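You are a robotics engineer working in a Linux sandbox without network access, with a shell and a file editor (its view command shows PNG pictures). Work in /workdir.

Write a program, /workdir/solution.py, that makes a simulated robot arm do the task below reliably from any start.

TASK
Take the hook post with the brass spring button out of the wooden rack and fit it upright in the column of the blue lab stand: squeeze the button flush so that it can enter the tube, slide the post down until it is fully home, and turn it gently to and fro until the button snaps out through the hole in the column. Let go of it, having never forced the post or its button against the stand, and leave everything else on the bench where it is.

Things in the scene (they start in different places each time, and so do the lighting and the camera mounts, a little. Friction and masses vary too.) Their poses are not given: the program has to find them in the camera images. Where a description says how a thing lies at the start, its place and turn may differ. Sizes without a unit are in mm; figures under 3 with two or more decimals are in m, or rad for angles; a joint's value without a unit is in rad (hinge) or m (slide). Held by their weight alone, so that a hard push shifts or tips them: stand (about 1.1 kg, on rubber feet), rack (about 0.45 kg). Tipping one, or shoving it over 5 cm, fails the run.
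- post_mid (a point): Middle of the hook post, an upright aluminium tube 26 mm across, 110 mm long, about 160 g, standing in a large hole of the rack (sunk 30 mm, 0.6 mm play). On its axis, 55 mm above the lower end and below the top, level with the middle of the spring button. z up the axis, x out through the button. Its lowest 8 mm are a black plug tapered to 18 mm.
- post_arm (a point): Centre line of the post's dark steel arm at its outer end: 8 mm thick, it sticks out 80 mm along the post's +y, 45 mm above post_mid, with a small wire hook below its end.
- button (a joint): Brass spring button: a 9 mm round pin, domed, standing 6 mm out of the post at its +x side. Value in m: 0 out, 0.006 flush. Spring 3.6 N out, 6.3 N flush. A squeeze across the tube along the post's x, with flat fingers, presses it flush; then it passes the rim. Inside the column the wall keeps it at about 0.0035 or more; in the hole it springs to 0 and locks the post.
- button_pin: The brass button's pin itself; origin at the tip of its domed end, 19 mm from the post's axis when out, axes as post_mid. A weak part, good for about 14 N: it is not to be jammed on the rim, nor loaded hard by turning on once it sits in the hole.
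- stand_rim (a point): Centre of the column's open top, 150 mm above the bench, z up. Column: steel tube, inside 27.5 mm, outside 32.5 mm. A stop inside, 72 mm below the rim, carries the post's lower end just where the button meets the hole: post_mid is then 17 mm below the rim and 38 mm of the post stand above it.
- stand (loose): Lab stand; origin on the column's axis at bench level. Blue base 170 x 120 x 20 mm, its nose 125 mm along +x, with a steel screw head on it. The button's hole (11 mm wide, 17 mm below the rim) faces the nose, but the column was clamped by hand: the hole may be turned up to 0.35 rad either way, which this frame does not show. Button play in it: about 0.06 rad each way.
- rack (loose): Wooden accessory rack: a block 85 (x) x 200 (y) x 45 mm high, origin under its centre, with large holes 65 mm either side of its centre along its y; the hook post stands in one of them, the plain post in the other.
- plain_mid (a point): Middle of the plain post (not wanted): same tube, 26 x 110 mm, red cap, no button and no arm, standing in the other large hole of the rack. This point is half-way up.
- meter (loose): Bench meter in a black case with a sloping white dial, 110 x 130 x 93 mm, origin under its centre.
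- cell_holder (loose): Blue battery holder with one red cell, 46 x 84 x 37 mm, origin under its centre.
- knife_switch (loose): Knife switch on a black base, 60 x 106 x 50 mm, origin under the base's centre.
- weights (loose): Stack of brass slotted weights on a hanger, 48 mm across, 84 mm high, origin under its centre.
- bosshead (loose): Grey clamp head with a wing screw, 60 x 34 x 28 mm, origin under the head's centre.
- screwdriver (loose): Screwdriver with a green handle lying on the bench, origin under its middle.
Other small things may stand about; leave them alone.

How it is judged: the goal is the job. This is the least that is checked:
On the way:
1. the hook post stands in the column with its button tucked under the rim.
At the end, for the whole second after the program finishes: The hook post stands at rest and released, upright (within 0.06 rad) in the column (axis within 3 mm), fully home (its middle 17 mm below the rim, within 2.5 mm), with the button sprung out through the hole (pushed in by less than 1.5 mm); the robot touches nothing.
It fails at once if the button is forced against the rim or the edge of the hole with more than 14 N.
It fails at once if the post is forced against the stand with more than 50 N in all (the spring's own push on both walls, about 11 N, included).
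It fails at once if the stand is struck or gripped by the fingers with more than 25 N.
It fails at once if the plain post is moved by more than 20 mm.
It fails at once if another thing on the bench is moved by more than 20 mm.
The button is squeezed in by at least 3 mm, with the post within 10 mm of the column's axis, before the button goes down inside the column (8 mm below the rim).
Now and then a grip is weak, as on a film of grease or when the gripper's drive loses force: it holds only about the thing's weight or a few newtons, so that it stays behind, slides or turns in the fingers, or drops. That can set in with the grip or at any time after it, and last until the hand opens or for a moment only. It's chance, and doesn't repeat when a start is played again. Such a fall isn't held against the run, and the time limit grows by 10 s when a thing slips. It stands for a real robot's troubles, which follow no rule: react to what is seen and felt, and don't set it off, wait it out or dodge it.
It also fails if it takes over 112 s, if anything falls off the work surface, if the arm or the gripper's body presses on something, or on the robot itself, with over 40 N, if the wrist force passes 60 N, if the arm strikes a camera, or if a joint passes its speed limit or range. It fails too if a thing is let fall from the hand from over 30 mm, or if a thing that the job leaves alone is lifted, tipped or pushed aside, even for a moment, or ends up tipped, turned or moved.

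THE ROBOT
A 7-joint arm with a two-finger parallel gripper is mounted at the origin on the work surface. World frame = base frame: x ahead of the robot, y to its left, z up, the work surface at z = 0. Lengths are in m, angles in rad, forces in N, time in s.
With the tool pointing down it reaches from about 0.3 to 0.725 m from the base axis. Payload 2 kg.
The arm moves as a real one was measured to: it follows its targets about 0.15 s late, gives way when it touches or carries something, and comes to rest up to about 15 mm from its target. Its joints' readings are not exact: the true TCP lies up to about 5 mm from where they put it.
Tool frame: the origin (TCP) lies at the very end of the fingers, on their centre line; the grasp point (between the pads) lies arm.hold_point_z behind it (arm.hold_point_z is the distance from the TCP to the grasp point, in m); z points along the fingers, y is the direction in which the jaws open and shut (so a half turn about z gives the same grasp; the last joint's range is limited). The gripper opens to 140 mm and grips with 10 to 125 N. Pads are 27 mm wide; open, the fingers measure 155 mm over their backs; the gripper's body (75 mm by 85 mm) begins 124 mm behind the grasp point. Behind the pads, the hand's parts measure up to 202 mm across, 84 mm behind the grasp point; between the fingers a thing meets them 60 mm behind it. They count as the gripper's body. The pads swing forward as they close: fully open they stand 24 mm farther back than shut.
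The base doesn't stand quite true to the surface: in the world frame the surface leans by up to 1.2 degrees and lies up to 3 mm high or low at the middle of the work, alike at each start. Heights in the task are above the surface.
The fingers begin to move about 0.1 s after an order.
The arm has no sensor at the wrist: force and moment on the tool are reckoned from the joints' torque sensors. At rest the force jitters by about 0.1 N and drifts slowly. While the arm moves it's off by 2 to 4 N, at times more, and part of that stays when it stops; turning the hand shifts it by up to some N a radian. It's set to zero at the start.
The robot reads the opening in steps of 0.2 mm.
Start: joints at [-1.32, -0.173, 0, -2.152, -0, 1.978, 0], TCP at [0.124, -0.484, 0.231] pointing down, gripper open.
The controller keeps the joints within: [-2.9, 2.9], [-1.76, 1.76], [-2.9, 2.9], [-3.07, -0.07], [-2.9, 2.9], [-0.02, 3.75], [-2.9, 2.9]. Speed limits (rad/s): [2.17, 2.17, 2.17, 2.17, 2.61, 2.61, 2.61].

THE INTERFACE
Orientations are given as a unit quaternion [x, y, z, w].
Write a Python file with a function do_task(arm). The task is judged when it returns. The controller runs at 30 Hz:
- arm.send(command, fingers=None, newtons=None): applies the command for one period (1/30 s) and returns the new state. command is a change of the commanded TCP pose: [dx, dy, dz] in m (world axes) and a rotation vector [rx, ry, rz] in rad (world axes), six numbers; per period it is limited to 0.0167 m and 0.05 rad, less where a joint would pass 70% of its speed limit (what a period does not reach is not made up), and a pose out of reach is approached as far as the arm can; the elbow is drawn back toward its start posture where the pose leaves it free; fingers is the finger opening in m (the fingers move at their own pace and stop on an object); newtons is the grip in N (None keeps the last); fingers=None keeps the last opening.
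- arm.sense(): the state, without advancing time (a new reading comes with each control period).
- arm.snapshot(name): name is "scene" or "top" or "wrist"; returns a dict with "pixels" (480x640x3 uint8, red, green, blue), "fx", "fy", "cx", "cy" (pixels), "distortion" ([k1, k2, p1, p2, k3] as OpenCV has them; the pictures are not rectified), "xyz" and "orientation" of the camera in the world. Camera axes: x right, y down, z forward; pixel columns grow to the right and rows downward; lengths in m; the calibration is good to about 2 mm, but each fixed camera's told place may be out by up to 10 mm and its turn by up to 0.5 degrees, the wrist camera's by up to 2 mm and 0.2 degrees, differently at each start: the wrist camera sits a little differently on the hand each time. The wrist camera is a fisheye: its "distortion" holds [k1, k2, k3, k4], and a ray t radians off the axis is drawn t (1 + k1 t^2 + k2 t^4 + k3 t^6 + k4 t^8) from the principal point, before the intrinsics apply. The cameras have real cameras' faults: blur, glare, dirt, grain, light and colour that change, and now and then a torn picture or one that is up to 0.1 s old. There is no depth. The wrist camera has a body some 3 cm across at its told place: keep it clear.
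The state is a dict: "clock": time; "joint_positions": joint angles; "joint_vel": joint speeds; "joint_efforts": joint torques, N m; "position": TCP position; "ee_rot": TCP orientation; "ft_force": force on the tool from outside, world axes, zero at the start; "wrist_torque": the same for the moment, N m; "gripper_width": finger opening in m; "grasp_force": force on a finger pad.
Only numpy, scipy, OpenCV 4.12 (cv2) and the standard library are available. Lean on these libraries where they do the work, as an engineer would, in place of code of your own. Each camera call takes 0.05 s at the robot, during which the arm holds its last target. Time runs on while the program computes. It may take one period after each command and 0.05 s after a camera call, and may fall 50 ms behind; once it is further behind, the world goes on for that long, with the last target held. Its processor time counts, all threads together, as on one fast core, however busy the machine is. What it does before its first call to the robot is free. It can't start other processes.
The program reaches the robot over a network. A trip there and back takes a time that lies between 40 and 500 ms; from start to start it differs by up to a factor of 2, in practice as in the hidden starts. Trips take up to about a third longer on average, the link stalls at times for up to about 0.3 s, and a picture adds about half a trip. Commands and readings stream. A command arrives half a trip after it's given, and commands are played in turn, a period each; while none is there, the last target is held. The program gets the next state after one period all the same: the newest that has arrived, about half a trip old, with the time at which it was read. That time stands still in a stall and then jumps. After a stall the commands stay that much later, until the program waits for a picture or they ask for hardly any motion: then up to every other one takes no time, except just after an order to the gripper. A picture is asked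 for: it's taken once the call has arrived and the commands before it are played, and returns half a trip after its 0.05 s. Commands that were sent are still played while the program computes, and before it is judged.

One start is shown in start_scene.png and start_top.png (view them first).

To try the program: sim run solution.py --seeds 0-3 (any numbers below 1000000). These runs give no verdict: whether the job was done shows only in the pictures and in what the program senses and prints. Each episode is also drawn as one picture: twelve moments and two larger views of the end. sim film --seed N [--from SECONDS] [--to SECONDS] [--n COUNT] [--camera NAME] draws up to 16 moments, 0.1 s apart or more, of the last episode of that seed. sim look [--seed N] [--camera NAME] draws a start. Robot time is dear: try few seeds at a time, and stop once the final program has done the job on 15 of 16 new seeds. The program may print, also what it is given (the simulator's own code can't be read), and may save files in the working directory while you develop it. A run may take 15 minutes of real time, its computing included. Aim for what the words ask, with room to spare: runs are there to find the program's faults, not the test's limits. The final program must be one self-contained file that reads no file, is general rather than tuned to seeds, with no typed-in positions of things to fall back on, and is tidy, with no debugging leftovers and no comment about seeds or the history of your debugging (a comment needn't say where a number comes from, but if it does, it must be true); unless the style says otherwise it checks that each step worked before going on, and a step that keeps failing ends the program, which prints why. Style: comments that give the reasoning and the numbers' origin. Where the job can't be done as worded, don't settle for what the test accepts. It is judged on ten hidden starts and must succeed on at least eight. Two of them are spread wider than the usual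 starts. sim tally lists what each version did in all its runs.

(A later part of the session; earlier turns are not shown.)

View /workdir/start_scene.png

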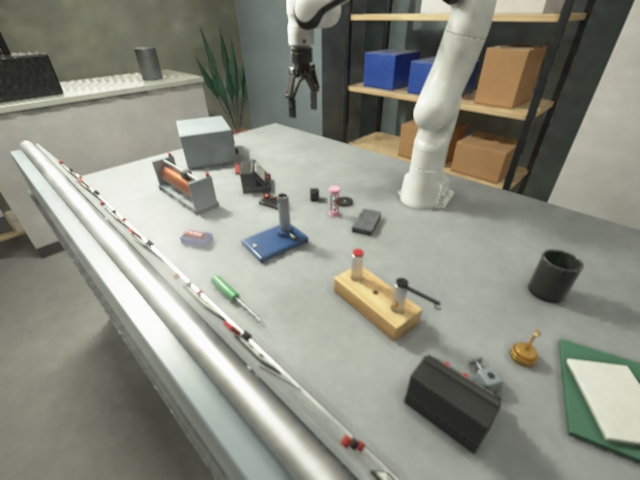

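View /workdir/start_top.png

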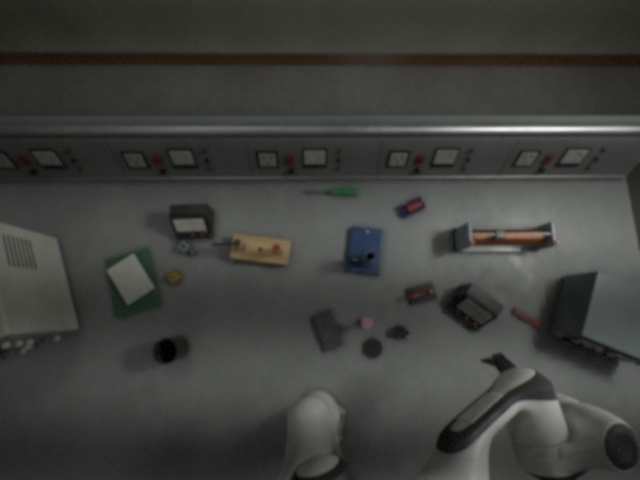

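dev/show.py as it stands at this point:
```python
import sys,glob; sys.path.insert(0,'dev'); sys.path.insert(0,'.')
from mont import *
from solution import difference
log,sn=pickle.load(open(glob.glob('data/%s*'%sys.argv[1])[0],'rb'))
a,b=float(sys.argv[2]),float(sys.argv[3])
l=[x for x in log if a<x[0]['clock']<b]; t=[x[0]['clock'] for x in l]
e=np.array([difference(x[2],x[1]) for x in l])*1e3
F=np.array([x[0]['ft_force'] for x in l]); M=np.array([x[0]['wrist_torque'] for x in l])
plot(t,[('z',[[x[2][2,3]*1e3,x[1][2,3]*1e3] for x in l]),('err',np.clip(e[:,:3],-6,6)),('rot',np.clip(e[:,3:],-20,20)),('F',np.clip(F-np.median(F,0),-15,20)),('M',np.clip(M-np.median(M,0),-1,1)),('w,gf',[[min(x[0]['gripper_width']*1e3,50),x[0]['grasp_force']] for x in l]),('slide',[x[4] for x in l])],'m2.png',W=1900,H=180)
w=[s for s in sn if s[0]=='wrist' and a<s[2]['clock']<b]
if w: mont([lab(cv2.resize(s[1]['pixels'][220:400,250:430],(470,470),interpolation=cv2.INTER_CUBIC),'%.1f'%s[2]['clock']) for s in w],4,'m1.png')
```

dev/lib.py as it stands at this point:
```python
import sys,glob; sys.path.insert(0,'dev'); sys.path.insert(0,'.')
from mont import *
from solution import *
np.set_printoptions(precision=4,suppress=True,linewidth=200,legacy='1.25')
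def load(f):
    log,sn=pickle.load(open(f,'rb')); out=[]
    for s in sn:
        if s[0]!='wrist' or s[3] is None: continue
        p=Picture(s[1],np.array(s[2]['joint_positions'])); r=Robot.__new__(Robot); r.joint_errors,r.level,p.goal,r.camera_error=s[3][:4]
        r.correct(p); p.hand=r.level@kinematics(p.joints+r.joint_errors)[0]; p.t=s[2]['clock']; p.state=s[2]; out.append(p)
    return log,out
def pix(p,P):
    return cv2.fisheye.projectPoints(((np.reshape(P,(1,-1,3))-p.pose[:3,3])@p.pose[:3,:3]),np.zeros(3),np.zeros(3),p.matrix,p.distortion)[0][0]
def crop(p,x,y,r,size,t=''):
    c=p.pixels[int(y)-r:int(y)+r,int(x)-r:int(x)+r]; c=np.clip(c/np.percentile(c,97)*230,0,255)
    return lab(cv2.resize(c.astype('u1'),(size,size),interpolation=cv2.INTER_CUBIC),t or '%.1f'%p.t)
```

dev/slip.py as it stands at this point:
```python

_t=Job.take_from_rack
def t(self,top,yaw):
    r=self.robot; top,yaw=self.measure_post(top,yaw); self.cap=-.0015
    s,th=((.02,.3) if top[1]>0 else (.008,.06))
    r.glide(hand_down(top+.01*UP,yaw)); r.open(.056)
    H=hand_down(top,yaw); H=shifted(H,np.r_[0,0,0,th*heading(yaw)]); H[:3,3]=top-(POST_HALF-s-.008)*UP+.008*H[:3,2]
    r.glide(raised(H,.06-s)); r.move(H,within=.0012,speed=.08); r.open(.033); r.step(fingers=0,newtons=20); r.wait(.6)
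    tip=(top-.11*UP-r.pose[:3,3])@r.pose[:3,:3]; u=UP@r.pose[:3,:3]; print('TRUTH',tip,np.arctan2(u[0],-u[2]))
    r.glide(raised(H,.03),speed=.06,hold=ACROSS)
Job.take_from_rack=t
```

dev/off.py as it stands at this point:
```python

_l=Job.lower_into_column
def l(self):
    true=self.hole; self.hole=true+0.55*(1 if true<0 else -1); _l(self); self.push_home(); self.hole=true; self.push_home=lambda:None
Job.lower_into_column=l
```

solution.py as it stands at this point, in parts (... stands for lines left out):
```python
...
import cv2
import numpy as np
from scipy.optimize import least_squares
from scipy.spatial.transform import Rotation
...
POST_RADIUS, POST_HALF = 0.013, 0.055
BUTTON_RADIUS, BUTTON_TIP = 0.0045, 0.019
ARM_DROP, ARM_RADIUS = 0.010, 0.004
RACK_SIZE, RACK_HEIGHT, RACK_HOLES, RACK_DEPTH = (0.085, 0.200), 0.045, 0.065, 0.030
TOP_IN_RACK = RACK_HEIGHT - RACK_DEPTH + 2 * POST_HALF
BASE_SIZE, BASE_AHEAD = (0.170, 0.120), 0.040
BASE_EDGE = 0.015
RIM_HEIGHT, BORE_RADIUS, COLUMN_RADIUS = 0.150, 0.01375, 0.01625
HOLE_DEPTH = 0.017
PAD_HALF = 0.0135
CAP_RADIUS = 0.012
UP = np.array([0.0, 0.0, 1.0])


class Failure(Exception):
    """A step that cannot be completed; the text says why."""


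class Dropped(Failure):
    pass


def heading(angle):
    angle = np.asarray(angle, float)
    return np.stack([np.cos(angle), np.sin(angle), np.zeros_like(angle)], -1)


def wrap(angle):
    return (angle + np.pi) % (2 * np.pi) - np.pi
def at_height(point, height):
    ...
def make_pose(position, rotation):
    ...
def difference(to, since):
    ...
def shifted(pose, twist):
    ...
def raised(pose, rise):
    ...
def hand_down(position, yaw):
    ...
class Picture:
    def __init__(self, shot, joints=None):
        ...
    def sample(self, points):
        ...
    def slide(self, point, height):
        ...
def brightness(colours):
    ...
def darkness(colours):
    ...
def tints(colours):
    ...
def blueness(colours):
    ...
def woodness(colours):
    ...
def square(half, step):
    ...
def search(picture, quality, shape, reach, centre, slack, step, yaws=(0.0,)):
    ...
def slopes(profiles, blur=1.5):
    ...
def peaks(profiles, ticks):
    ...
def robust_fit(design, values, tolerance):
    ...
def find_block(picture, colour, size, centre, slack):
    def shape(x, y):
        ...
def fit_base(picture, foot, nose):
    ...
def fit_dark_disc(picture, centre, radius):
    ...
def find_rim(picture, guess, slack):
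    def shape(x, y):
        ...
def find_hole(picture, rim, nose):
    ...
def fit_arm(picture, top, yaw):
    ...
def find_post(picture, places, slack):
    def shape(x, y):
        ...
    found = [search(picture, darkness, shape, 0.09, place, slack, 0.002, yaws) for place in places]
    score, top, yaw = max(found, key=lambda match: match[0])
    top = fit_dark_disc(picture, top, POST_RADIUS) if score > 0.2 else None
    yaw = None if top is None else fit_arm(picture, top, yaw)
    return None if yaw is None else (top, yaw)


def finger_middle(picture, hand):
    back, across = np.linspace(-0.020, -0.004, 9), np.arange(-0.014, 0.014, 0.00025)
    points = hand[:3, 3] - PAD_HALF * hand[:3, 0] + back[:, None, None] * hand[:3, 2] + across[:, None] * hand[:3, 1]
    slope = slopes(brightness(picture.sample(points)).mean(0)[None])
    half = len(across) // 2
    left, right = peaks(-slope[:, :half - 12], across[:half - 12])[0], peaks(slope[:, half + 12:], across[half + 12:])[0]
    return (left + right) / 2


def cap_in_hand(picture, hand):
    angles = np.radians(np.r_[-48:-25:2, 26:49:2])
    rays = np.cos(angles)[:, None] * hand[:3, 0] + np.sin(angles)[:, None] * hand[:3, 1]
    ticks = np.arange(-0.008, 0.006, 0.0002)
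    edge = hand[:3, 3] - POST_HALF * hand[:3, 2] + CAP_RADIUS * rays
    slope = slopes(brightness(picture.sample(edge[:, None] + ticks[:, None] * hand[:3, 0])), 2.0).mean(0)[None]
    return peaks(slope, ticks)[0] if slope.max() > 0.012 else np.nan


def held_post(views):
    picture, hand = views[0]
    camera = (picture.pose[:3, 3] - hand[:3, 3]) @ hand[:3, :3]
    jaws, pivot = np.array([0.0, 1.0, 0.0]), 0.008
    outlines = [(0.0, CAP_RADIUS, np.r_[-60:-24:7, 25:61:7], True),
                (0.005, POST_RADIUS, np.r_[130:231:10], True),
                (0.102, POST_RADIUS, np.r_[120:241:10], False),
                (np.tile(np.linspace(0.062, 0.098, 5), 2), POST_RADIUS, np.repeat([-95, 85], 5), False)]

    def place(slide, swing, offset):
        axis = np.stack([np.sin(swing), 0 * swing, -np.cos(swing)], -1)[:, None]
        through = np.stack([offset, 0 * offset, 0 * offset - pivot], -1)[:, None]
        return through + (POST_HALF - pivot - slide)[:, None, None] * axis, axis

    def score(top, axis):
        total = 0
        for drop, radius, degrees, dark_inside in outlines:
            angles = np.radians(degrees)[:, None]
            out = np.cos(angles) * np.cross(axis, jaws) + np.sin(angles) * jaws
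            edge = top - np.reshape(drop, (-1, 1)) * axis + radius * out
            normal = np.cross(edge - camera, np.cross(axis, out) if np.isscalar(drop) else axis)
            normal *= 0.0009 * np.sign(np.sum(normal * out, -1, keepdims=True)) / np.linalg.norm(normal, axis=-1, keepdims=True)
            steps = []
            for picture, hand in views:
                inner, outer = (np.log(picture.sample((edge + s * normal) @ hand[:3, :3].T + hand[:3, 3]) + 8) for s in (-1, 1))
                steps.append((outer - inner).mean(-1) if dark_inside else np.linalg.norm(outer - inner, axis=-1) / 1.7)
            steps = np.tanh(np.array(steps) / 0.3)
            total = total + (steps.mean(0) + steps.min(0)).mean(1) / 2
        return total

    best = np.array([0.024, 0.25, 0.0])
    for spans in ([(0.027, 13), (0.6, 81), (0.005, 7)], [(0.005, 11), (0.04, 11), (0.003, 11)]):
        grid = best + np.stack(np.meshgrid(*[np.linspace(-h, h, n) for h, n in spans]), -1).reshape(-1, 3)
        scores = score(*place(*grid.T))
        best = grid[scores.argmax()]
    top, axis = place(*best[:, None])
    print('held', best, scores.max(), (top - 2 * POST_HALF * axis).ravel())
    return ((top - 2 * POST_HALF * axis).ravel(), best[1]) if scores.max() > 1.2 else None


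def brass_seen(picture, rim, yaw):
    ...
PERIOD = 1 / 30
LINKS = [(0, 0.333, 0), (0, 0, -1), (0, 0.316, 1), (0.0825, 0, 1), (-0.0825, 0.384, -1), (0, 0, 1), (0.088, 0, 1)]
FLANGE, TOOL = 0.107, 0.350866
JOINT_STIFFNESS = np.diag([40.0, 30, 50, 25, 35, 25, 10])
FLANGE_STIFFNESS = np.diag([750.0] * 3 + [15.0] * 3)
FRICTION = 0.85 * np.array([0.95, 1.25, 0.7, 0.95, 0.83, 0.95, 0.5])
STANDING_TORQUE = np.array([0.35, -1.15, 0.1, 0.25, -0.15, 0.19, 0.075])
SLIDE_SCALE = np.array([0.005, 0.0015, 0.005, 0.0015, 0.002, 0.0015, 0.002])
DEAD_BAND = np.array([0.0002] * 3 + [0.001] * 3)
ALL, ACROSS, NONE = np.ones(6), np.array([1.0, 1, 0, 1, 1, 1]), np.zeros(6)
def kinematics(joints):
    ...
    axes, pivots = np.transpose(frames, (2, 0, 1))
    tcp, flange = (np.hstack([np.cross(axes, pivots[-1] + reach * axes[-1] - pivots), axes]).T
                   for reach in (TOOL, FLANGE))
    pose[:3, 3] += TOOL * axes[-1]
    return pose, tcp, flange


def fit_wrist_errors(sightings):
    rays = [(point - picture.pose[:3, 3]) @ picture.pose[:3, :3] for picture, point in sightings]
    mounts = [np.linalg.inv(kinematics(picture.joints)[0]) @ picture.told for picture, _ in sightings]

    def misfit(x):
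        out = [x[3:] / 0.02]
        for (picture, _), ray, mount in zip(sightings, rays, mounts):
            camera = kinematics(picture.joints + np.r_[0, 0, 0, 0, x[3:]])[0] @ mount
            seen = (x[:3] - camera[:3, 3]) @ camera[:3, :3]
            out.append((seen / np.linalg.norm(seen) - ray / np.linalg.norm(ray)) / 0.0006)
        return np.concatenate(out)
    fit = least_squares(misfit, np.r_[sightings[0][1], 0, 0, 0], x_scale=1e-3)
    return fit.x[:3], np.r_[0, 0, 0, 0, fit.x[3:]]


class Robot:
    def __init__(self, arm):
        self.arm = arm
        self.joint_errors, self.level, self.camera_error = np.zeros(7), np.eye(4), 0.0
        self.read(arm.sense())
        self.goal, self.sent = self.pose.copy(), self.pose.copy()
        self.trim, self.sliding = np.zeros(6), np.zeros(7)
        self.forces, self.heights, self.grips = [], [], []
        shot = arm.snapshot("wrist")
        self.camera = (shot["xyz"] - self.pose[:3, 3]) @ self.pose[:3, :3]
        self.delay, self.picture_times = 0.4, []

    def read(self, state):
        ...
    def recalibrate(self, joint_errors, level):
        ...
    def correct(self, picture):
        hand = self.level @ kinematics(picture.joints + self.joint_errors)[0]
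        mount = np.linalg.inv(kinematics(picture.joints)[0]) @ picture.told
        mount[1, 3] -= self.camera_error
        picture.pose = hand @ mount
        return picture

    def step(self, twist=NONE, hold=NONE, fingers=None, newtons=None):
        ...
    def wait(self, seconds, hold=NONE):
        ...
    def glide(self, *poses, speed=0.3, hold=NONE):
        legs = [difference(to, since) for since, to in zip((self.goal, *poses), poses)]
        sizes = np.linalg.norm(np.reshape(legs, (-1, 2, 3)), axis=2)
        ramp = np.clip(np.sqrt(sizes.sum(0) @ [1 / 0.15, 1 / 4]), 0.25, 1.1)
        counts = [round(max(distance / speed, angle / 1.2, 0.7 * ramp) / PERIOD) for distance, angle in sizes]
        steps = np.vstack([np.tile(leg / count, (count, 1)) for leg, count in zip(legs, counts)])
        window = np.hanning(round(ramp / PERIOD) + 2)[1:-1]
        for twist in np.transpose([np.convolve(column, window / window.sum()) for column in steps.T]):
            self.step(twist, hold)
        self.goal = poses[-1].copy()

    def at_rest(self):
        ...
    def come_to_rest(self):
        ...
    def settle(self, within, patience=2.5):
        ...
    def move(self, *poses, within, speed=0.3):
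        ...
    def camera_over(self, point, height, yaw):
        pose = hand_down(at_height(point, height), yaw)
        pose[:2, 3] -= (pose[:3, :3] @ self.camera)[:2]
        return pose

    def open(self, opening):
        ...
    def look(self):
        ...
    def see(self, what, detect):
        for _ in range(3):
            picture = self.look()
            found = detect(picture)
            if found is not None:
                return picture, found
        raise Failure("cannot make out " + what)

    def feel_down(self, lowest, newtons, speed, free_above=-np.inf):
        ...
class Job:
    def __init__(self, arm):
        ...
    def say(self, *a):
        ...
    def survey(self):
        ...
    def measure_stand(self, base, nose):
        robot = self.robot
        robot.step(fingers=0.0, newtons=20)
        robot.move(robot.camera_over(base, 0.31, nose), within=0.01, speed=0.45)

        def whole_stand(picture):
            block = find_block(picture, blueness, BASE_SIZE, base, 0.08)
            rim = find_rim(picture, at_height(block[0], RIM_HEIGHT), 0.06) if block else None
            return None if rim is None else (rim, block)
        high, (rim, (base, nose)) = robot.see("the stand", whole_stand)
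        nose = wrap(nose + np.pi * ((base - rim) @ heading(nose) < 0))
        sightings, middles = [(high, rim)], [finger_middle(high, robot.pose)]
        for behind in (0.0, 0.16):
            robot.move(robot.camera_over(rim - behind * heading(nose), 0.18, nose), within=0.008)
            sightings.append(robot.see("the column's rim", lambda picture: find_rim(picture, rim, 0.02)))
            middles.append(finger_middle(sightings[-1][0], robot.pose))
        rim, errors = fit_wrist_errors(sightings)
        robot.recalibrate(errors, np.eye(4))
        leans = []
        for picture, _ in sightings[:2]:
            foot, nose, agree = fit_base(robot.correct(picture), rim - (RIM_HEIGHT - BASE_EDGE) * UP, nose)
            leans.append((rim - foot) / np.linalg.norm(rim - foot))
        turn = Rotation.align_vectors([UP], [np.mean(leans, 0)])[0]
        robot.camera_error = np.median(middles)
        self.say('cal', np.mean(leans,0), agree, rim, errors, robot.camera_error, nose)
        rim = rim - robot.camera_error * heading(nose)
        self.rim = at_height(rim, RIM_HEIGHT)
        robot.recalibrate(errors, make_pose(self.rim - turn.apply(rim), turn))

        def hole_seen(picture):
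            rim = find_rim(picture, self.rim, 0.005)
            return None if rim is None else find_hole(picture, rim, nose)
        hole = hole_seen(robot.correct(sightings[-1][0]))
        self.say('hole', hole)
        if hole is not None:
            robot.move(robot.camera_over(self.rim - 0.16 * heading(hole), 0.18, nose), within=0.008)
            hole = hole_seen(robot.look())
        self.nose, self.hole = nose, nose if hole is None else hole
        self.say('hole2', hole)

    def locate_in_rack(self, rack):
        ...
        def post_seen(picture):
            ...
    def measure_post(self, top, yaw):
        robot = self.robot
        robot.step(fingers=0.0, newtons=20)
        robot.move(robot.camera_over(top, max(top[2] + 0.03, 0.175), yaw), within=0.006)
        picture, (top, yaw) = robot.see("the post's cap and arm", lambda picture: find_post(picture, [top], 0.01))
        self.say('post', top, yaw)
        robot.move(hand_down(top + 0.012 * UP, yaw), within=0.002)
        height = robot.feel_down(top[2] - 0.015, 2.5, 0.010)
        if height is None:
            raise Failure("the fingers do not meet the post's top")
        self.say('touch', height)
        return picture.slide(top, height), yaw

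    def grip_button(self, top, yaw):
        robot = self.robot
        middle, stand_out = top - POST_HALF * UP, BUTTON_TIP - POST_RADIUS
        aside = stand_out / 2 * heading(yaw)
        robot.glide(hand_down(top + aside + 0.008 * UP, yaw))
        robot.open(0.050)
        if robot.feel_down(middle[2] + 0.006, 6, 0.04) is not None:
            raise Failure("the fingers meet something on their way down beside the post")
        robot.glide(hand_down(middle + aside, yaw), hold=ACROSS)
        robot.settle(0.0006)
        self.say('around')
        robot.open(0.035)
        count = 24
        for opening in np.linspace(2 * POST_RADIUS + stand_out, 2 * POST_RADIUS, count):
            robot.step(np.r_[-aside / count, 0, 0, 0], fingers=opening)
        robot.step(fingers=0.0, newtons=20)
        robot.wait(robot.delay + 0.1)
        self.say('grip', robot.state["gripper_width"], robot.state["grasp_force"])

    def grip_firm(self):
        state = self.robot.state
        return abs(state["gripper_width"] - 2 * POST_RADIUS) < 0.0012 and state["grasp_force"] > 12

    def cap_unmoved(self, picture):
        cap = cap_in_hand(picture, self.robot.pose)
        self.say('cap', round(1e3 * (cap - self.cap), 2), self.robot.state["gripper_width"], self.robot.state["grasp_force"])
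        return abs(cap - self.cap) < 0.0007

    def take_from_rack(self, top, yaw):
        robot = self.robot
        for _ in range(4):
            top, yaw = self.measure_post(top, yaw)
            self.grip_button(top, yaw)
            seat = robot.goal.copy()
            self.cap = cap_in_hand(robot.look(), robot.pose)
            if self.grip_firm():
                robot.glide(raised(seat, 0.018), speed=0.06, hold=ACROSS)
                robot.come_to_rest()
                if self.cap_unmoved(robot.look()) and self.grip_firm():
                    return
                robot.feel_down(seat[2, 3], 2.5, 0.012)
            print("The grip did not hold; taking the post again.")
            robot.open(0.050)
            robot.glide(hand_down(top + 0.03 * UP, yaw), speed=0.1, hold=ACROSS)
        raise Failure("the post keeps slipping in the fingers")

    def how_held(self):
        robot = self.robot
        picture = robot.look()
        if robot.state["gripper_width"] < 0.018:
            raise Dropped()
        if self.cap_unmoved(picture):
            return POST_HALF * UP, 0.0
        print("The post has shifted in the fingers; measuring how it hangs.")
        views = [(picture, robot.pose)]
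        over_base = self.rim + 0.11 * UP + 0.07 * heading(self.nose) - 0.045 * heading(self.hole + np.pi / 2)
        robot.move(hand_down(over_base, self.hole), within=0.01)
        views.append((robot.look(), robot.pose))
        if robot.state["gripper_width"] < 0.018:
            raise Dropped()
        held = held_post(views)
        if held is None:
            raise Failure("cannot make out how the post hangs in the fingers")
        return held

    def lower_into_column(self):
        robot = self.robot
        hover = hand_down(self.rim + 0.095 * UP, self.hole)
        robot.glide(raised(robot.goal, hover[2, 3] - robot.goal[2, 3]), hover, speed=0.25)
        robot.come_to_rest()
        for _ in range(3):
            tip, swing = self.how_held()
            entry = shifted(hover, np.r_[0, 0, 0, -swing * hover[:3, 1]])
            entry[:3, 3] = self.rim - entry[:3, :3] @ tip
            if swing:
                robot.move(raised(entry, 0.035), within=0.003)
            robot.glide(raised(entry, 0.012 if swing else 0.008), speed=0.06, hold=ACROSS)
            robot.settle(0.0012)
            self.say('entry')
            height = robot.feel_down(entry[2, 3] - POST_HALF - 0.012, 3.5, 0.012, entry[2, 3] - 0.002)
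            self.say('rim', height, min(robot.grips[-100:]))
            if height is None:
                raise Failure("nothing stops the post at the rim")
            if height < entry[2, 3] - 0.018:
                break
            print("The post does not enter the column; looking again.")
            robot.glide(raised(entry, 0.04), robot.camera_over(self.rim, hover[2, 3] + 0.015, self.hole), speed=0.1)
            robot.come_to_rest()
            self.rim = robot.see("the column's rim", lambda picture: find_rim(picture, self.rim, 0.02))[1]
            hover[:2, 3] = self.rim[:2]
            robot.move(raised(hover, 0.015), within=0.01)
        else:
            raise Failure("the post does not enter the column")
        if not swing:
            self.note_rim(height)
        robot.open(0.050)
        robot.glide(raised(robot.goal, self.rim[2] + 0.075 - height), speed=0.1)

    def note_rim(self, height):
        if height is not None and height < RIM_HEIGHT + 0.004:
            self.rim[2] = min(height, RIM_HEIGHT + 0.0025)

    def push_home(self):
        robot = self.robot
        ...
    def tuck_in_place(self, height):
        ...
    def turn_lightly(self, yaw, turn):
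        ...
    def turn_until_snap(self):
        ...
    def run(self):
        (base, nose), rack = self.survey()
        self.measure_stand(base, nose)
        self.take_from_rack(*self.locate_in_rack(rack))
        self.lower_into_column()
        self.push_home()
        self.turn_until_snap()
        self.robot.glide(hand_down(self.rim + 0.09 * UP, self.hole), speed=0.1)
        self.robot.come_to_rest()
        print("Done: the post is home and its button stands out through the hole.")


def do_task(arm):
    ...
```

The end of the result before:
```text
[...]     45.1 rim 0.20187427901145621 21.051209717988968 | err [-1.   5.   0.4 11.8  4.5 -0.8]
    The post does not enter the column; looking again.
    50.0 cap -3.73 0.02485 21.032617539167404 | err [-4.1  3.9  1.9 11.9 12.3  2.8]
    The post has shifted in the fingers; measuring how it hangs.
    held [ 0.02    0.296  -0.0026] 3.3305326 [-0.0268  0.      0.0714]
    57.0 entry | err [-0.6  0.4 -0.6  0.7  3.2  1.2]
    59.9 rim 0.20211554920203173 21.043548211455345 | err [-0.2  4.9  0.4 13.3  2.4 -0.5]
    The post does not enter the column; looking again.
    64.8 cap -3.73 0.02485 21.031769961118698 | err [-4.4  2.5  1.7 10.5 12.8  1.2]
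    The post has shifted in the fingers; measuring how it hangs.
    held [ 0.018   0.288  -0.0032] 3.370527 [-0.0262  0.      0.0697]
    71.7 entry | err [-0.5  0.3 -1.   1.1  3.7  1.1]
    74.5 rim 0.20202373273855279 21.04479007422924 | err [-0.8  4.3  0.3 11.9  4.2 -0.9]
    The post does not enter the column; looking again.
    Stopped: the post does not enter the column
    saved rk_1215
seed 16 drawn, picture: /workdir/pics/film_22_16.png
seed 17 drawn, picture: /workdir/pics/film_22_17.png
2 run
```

```bash
cd /workdir; cat > dev/t5.py <<'EOF'
import sys,time; sys.path.insert(0,'dev')
from lib import *
def ring(picture,centre):
    rays = heading(np.linspace(0, 2 * np.pi, 72, endpoint=False))
    for span in (0.0035,0.003):
        ticks = np.arange(-span, span, 0.00025)
        light = brightness(picture.sample(centre + rays[:, None] * (COLUMN_RADIUS + ticks[:, None])))
        fit, agree = robust_fit(np.c_[rays[:, :2], np.ones(72)], peaks(-slopes(light), ticks), 0.0006)
        centre = centre + np.r_[fit[:2], 0]
    return centre,agree
def ridge(picture,centre):
    rays = heading(np.linspace(0, 2 * np.pi, 72, endpoint=False))
    for span in (0.0035,0.003):
        ticks = np.arange(-span, span, 0.00025)
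        light = np.sqrt(picture.sample(centre + rays[:, None] * (.015 + ticks[:, None]))[...,0])
        fit, agree = robust_fit(np.c_[rays[:, :2], np.ones(72)], peaks(cv2.GaussianBlur(light,(0,0),2.5,sigmaY=1), ticks), 0.0006)
        centre = centre + np.r_[fit[:2], 0]
    return centre,agree
ims=[]
for f in sorted(glob.glob('data/r[defjk]*')):
    log,P=load(f)
    if len(P)<9 or '1215' in f: continue
    p=P[3]; e=P[-1] if f[6]!='d' else P[-2]; rim=at_height(e.goal[:3,3],.15); nose=np.arctan2(p.goal[1,1],p.goal[0,1])
    c=find_rim(p,rim,.006); c2,a2=ring(p,c); c3,a3=ridge(p,c)
    y=find_post(e,[rim+.038*UP],.006)
    print(f,np.array([find_hole(p,k,nose)-y[1] for k in (c,c2,c3)]),a2.round(2),a3.round(2),(c3-c)*1e3,(y[0]-rim)*1e3)
    g=square(.02,.0001); im=p.sample(c+g[...,:1]*heading(nose+np.pi/2)-g[...,1:2]*heading(nose)); ims.append(lab((255*np.clip(im/np.percentile(im,97),0,1)**.7).astype('u1'),f[5:])); cv2.circle(ims[-1],(200,200),150,(0,0,255))
mont(ims,5,'m1.png')
EOF
python3 dev/t5.py
```

View /workdir/m1.png

```text
data/rd_0450.pkl [0.0139 0.0262 0.0435] 0.79 1.0 [-0.1941 -0.3902  0.    ] [-0.3749 -0.5877 38.    ]
data/rd_2165.pkl [0.0042 0.0017 0.018 ] 0.99 1.0 [-0.6298 -0.1056  0.    ] [-0.4447 -1.1766 38.    ]
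data/re_4589.pkl [0.1111 0.135  0.1388] 0.96 0.96 [-0.4201 -0.4743  0.    ] [ 0.7462 -1.2691 38.    ]
data/rf_1393.pkl [0.0488 0.0658 0.0807] 0.88 1.0 [-0.3675 -0.4654  0.    ] [-1.2712 -0.776  38.    ]
data/rf_2677.pkl [-0.0041  0.0089  0.0101] 0.96 1.0 [-0.273  -0.3463  0.    ] [-0.1695 -0.7441 38.    ]
data/rf_4609.pkl [0.046  0.0595 0.0682] 0.9 0.94 [-0.3577 -0.4284  0.    ] [ 0.148  -1.2122 38.    ]
data/rf_4799.pkl [0.0423 0.0544 0.0649] 0.83 1.0 [-0.3911 -0.2556  0.    ] [-0.2857 -1.009  38.    ]
data/rf_6021.pkl [0.0644 0.0959 0.1062] 0.86 0.97 [-0.2971 -0.5444  0.    ] [-0.3931 -0.7055 38.    ]
data/rf_7065.pkl [0.079  0.0913 0.0853] 0.9 1.0 [-0.2412 -0.158   0.    ] [-0.0895 -0.9403 38.    ]
data/rf_7471.pkl [0.0247 0.0447 0.0468] 0.97 1.0 [-0.3738 -0.2015  0.    ] [-0.5903 -0.6052 38.    ]
data/rf_9904.pkl [0.0075 0.0059 0.0054] 0.94 1.0 [-0.5091  0.0387  0.    ] [-0.1663 -0.891  38.    ]
data/rj_3959.pkl [0.1172 0.1229 0.1291] 0.97 1.0 [-0.4211 -0.1284  0.    ] [ 0.0184 -0.7062 38.    ]
data/rk_8112.pkl [-0.0161 -0.0185 -0.0136] 0.93 1.0 [-0.3735  0.0066  0.    ] [ 0.0307 -0.8871 38.    ]
```

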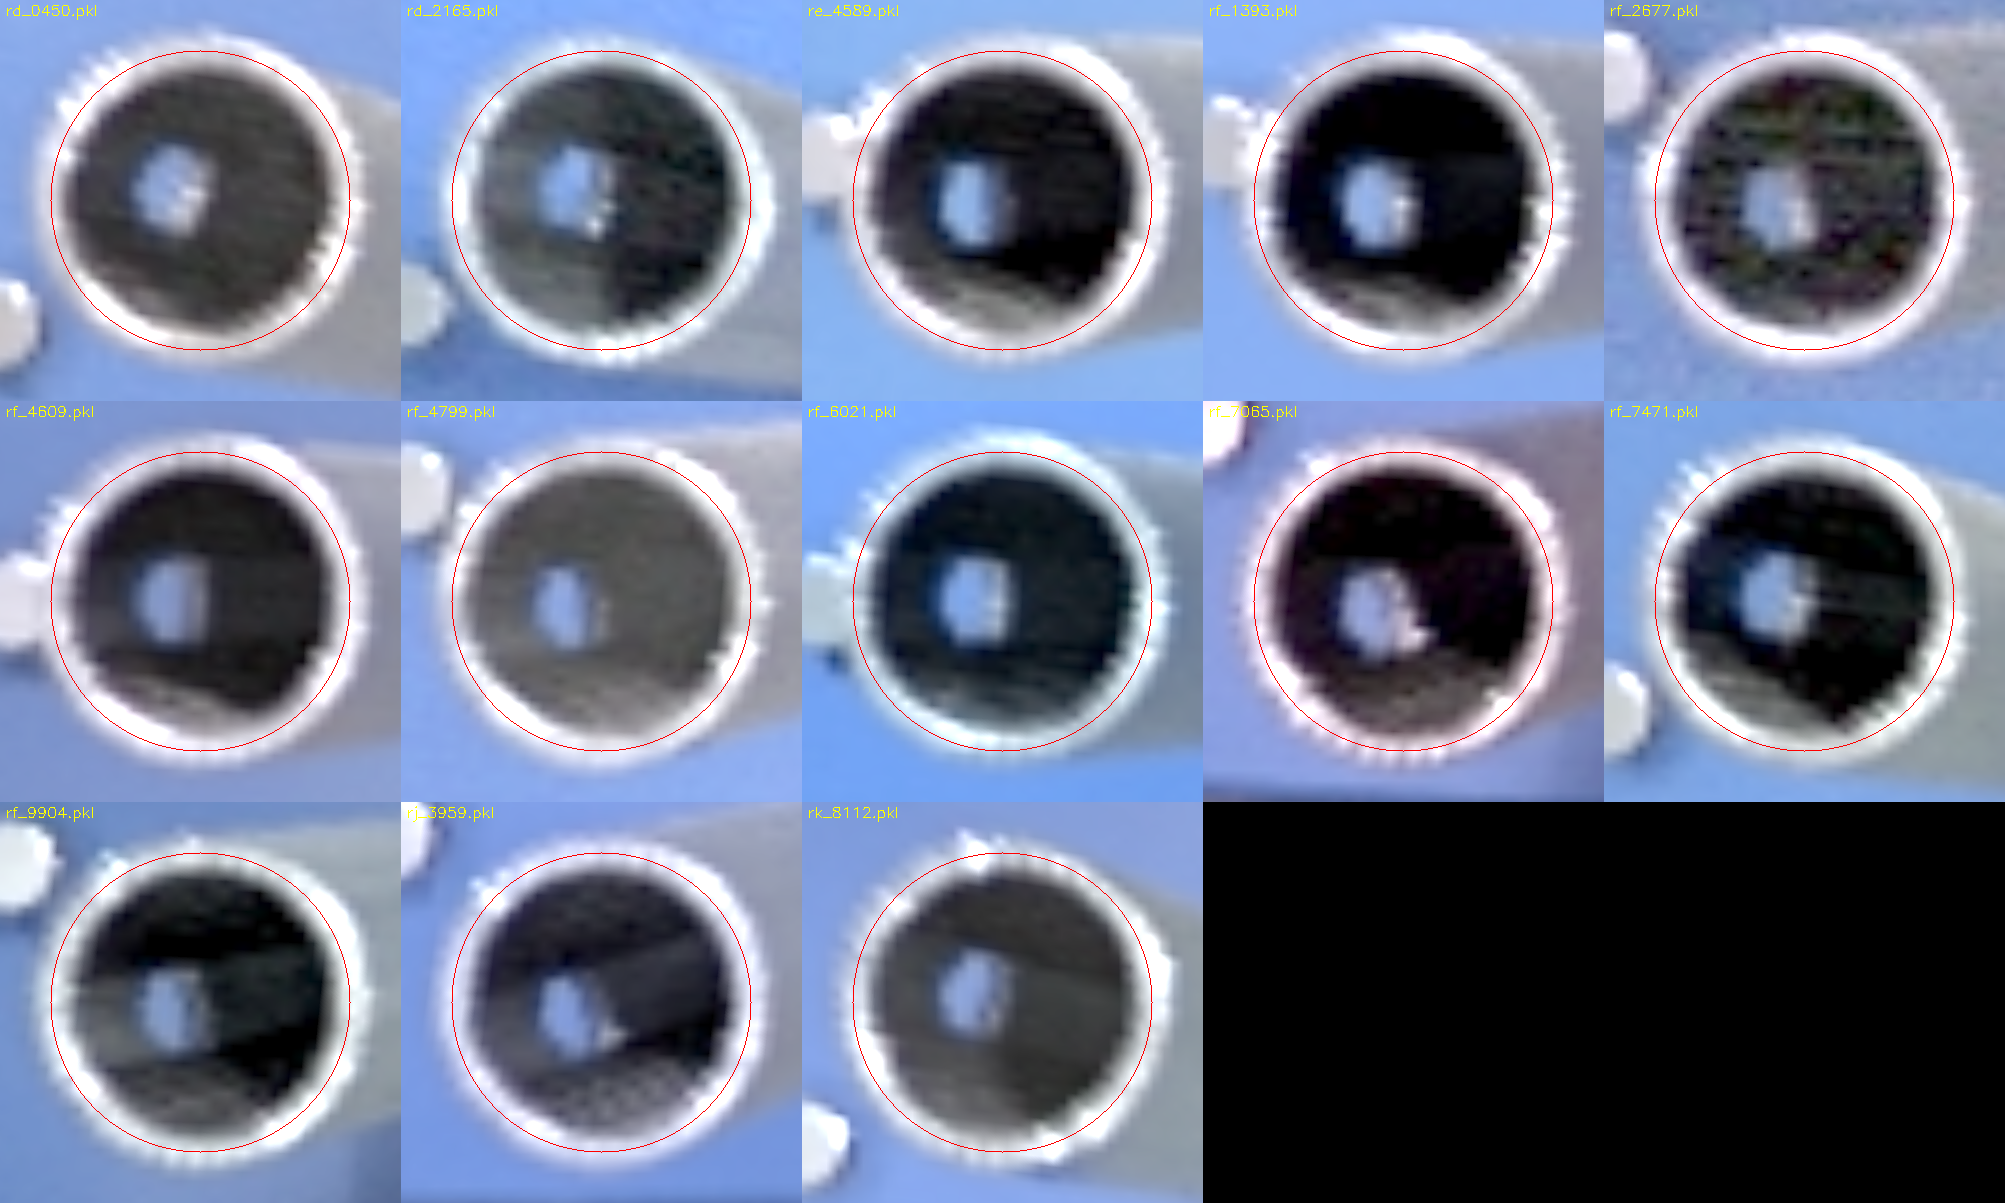

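```bash
cd /workdir; python3 - <<'EOF'
s=open('solution.py').read()
def rep(a,b,n=1):
    global s
    assert s.count(a)>=1,a
    s=s.replace(a,b)
rep("-swing * hover[:3, 1]","swing * hover[:3, 1]")
a=s.index("def cap_in_hand"); b=s.index("def held_post")
s=s[:a]+'''def cap_in_hand(picture):
    hand, ticks, edges = picture.hand, np.arange(-0.008, 0.006, 0.0002), []
    for side in (-1, 1):
        angles = side * np.radians(np.arange(26, 49, 2))[:, None]
        arc = hand[:3, 3] - POST_HALF * hand[:3, 2] + CAP_RADIUS * (np.cos(angles) * hand[:3, 0] + np.sin(angles) * hand[:3, 1])
        slope = slopes(brightness(picture.sample(arc[:, None] + ticks[:, None] * hand[:3, 0])), 2.0).mean(0)[None]
        edges.append(peaks(slope, ticks)[0] if slope.max() > 0.015 else np.nan)
    return np.array(edges)


'''+s[b:]
rep('''def held_post(views):
    picture, hand = views[0]
    camera = (picture.pose[:3, 3] - hand[:3, 3]) @ hand[:3, :3]''','''def held_post(pictures):
    camera = (np.linalg.inv(pictures[0].hand) @ pictures[0].pose)[:3, 3]''')
rep('''            for picture, hand in views:
''','''            for picture in pictures:
                hand = picture.hand
''')
rep("def finger_middle(picture, hand):\n","def finger_middle(picture):\n    hand = picture.hand\n")
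rep("finger_middle(high, robot.pose)","finger_middle(high)"); rep("finger_middle(sightings[-1][0], robot.pose)","finger_middle(sightings[-1][0])")
rep('''        shot = arm.snapshot("wrist")
        self.camera = (shot["xyz"] - self.pose[:3, 3]) @ self.pose[:3, :3]
''','''        self.mount = np.linalg.inv(self.pose) @ Picture(arm.snapshot("wrist")).told
''')
rep("(pose[:3, :3] @ self.camera)[:2]","(pose[:3, :3] @ self.mount[:3, 3])[:2]")
a=s.index("        hand = self.level @ kinematics(picture"); b=s.index("        return picture\n")
s=s[:a]+'''        true, told = (kinematics(picture.joints + errors)[0] for errors in (self.joint_errors, 0))
        picture.pose = self.level @ true @ np.linalg.inv(told) @ picture.told
        picture.hand = picture.pose @ np.linalg.inv(self.mount)
        picture.pose[:3, 3] -= self.camera_error * picture.hand[:3, 1]
'''+s[b:]
rep('''        sizes = np.linalg.norm''','''        for leg, to in zip(legs, poses):
            angle = np.linalg.norm(leg[3:])
            if angle > 1.5 and abs(wrap(self.wrist_angle(to) - self.wrist_angle(shifted(to, -leg / 2))) * 2 - (self.wrist_angle(to) - self.wrist_angle(shifted(to, -leg)))) > np.pi:
                leg[3:] *= 1 - 2 * np.pi / angle
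        sizes = np.linalg.norm''') if False else None
rep('''        legs = [difference(to, since) for since, to in zip((self.goal, *poses), poses)]
''','''        legs = []
        for since, to in zip((self.goal, *poses), poses):
            leg = difference(to, since)
            turn = wrap(azimuth(to) - azimuth(since)) - (last_joint(to) - last_joint(since))
            if abs(turn - leg[5]) > np.pi:
                leg[3:] *= 1 - 2 * np.pi / np.linalg.norm(leg[3:])
            legs.append(leg)
''')
rep('''def fit_wrist_errors''','''def azimuth(pose):
    return np.arctan2(pose[1, 3], pose[0, 3])


def last_joint(pose):
    return wrap(azimuth(pose) - np.arctan2(pose[1, 0], pose[0, 0]))


def grip_yaw(point, yaw):
    return yaw if abs(last_joint(hand_down(point, yaw))) < 2.6 else wrap(yaw + np.pi)


def fit_wrist_errors''')
rep("robot.camera_over(top, max(top[2] + 0.03, 0.175), yaw)","robot.camera_over(top, 0.175, grip_yaw(top, yaw))")
rep("        robot.move(hand_down(top + 0.012 * UP, yaw), within=0.002)","        robot.move(hand_down(top + 0.012 * UP, self.yaw()), within=0.002)")
rep('''        robot.move(hand_down(top + 0.012 * UP, self.yaw())''','''        robot.move(hand_down(top + 0.012 * UP, grip_yaw(top, yaw))''')
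rep('''        robot.glide(hand_down(top + aside + 0.008 * UP, yaw))
''','''        hand_yaw = grip_yaw(top, yaw)
        robot.glide(hand_down(top + aside + 0.008 * UP, hand_yaw))
''')
rep("hand_down(middle + aside, yaw)","hand_down(middle + aside, hand_yaw)")
rep("robot.glide(hand_down(top + 0.03 * UP, yaw), speed=0.1, hold=ACROSS)","robot.glide(raised(seat, 0.105), speed=0.1, hold=ACROSS)")
a=s.index("    def cap_unmoved"); b=s.index("    def take_from_rack")
s=s[:a]+'''    def cap_unmoved(self, picture):
        shifts = abs(cap_in_hand(picture) - self.cap)
        self.say('cap', shifts * 1e3, self.robot.state["gripper_width"], self.robot.state["grasp_force"])
        return np.any(shifts < 0.0008) and not np.any(shifts >= 0.0008)

'''+s[b:]
rep("cap_in_hand(robot.look(), robot.pose)","cap_in_hand(robot.look())")
a=s.index("    def how_held"); b=s.index("    def note_rim")
s=s[:a]+'''    def holding(self):
        return self.robot.state["gripper_width"] > 0.018

    def how_held(self, hover, doubted):
        robot = self.robot
        pictures = [robot.look()]
        if self.holding() and not doubted and self.cap_unmoved(pictures[0]):
            return POST_HALF * UP, 0.0
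        if self.holding():
            print("The post may have shifted in the fingers; measuring how it hangs.")
            over_base = 0.015 * UP + 0.07 * heading(self.nose) - 0.045 * hover[:3, 0]
            robot.move(shifted(hover, np.r_[over_base, 0, 0, 0]), within=0.01)
            pictures.append(robot.look())
        if not self.holding():
            return None
        held = held_post(pictures)
        if held is None:
            raise Failure("cannot make out how the post hangs in the fingers")
        return held

    def lower_into_column(self):
        robot = self.robot
        flipped = last_joint(robot.goal) > 0.2 and self.flipped
        hover = hand_down(self.rim + 0.095 * UP, self.hole + np.pi * self.flipped)
        robot.glide(raised(robot.goal, hover[2, 3] - robot.goal[2, 3]), hover, speed=0.3)
        for attempt in range(3):
            held = self.how_held(hover, attempt > 0)
            if held is None:
                return False
            tip, swing = held
            entry = shifted(hover, np.r_[0, 0, 0, swing * hover[:3, 1]])
            entry[:3, 3] = self.rim - entry[:3, :3] @ tip
            if swing:
                robot.move(raised(entry, 0.035), within=0.003)
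            robot.glide(raised(entry, 0.012 if swing else 0.008), speed=0.06, hold=ACROSS)
            robot.settle(0.0012)
            self.say('entry')
            height = robot.feel_down(entry[2, 3] - POST_HALF - 0.012, 3.5, 0.012, entry[2, 3] - 0.002)
            self.say('rim', height, min(robot.grips[-100:]))
            if height is not None and height < entry[2, 3] - 0.018 and self.holding():
                if not swing:
                    self.note_rim(height)
                robot.open(0.050)
                robot.glide(raised(robot.goal, self.rim[2] + 0.075 - height), speed=0.1)
                return True
            robot.glide(raised(entry, 0.04), speed=0.1)
            if not self.holding():
                return False
            print("The post does not enter the column; looking again.")
            robot.move(robot.camera_over(self.rim, hover[2, 3] + 0.015, self.hole + np.pi * self.flipped), within=0.01)
            self.rim = robot.see("the column's rim", lambda picture: find_rim(picture, self.rim, 0.02))[1]
            hover[:2, 3] = self.rim[:2]
            robot.move(raised(hover, 0.015), within=0.01)
        raise Failure("the post does not enter the column")

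    def fell_into_column(self):
        robot = self.robot
        print("The post has slipped out of the fingers; looking for it.")
        robot.step(fingers=0.12)
        robot.move(robot.camera_over(self.rim, 0.25, self.hole), within=0.01)
        picture = robot.look()
        return find_post(picture, [self.rim + (POST_HALF + BUTTON_RADIUS) * UP], 0.006) is not None

'''.replace("        flipped = last_joint(robot.goal) > 0.2 and self.flipped\n","")+s[b:]
rep("            seat = robot.goal.copy()\n","            seat, self.flipped = robot.goal.copy(), grip_yaw(top, yaw) != yaw\n")
rep('''        self.take_from_rack(*self.locate_in_rack(rack))
        self.lower_into_column()
''','''        for _ in range(3):
            self.take_from_rack(*self.locate_in_rack(rack))
            if self.lower_into_column() or self.fell_into_column():
                break
        else:
            raise Failure("the post keeps falling back into the rack")
''')
rep('''class Dropped(Failure):
    pass


''','')
open('solution.py','w').write(s)
s=open('dev/lib.py').read()
s=s.replace("r.correct(p); p.hand=r.level@kinematics(p.joints+r.joint_errors)[0];","r.mount=np.linalg.inv(kinematics(sn[0][2]['joint_positions'])[0])@Picture(sn[0][1]).told; r.correct(p);")
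open('dev/lib.py','w').write(s)
EOF
sed -i 's/self.cap=-.0015/self.cap=np.array([-.0015,-.0015]); self.flipped=False/' dev/slip.py
sed -i 's/self.push_home=lambda:None/self.push_home=lambda:None; return True/' dev/off.py
python3 - <<'EOF'
import sys; sys.path.insert(0,'dev')
from lib import *
for f in sorted(glob.glob('data/r[defhijk]*')):
    log,P=load(f)
    c=[cap_in_hand(p)*1e3 for p in P if abs(p.state['gripper_width']-.0254)<.001 and p.state['grasp_force']>10]
    if c: print(f,np.round(c,2).tolist())
EOF
python3 dev/show.py rj_3959 22 70
```

View /workdir/m2.png

```text
data/rd_0450.pkl [[-0.97, -1.98], [-0.92, -1.97], [-0.71, -2.04], [-0.76, -2.08]]
data/rd_2165.pkl [[-0.95, -1.91], [-0.94, -2.39], [-0.91, -2.59], [-0.88, -2.43]]
data/re_4589.pkl [[-2.02, -2.11], [-2.01, -2.07], [-2.08, -2.45], [-2.1, -2.42]]
data/rf_1393.pkl [[-2.01, -2.76], [-1.99, -2.71], [-1.92, -2.78]]
data/rf_2677.pkl [[0.22, -1.11], [0.15, -1.16], [0.07, -1.01]]
data/rf_4609.pkl [[-0.59, -1.24], [4.91, -1.32], [-0.7, -0.95]]
data/rf_4799.pkl [[-0.65, -1.35], [-0.6, -1.36], [-0.52, -1.13]]
data/rf_6021.pkl [[-1.04, -1.31], [-1.08, -1.45], [-0.96, -1.43]]
data/rf_7065.pkl [[-2.45, -1.94], [-2.48, -1.94], [-2.45, -2.05]]
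data/rf_7471.pkl [[-2.05, -3.0], [-2.03, -2.92], [-2.01, -2.87]]
data/rf_9904.pkl [[-0.56, -1.06], [-0.56, -1.04], [-0.55, -1.38]]
data/rh_5046.pkl [[-2.62, -1.99], [nan, -7.38], [3.23, 0.09], [nan, nan]]
data/ri_4609.pkl [[-7.28, -5.35], [nan, nan], [3.03, 4.07], [nan, nan]]
data/rj_3959.pkl [[-0.58, -1.21], [-0.58, -1.2], [-0.47, -0.94]]
data/rk_1215.pkl [[-7.33, -4.92], [-7.24, -4.9], [-7.33, -4.94], [-7.32, -5.05], [-7.31, -4.98], [-7.32, -5.05], [-7.33, -5.02], [-7.3, -4.95], [-7.33, -4.95]]
data/rk_8112.pkl [[-1.9, -1.66]]
```

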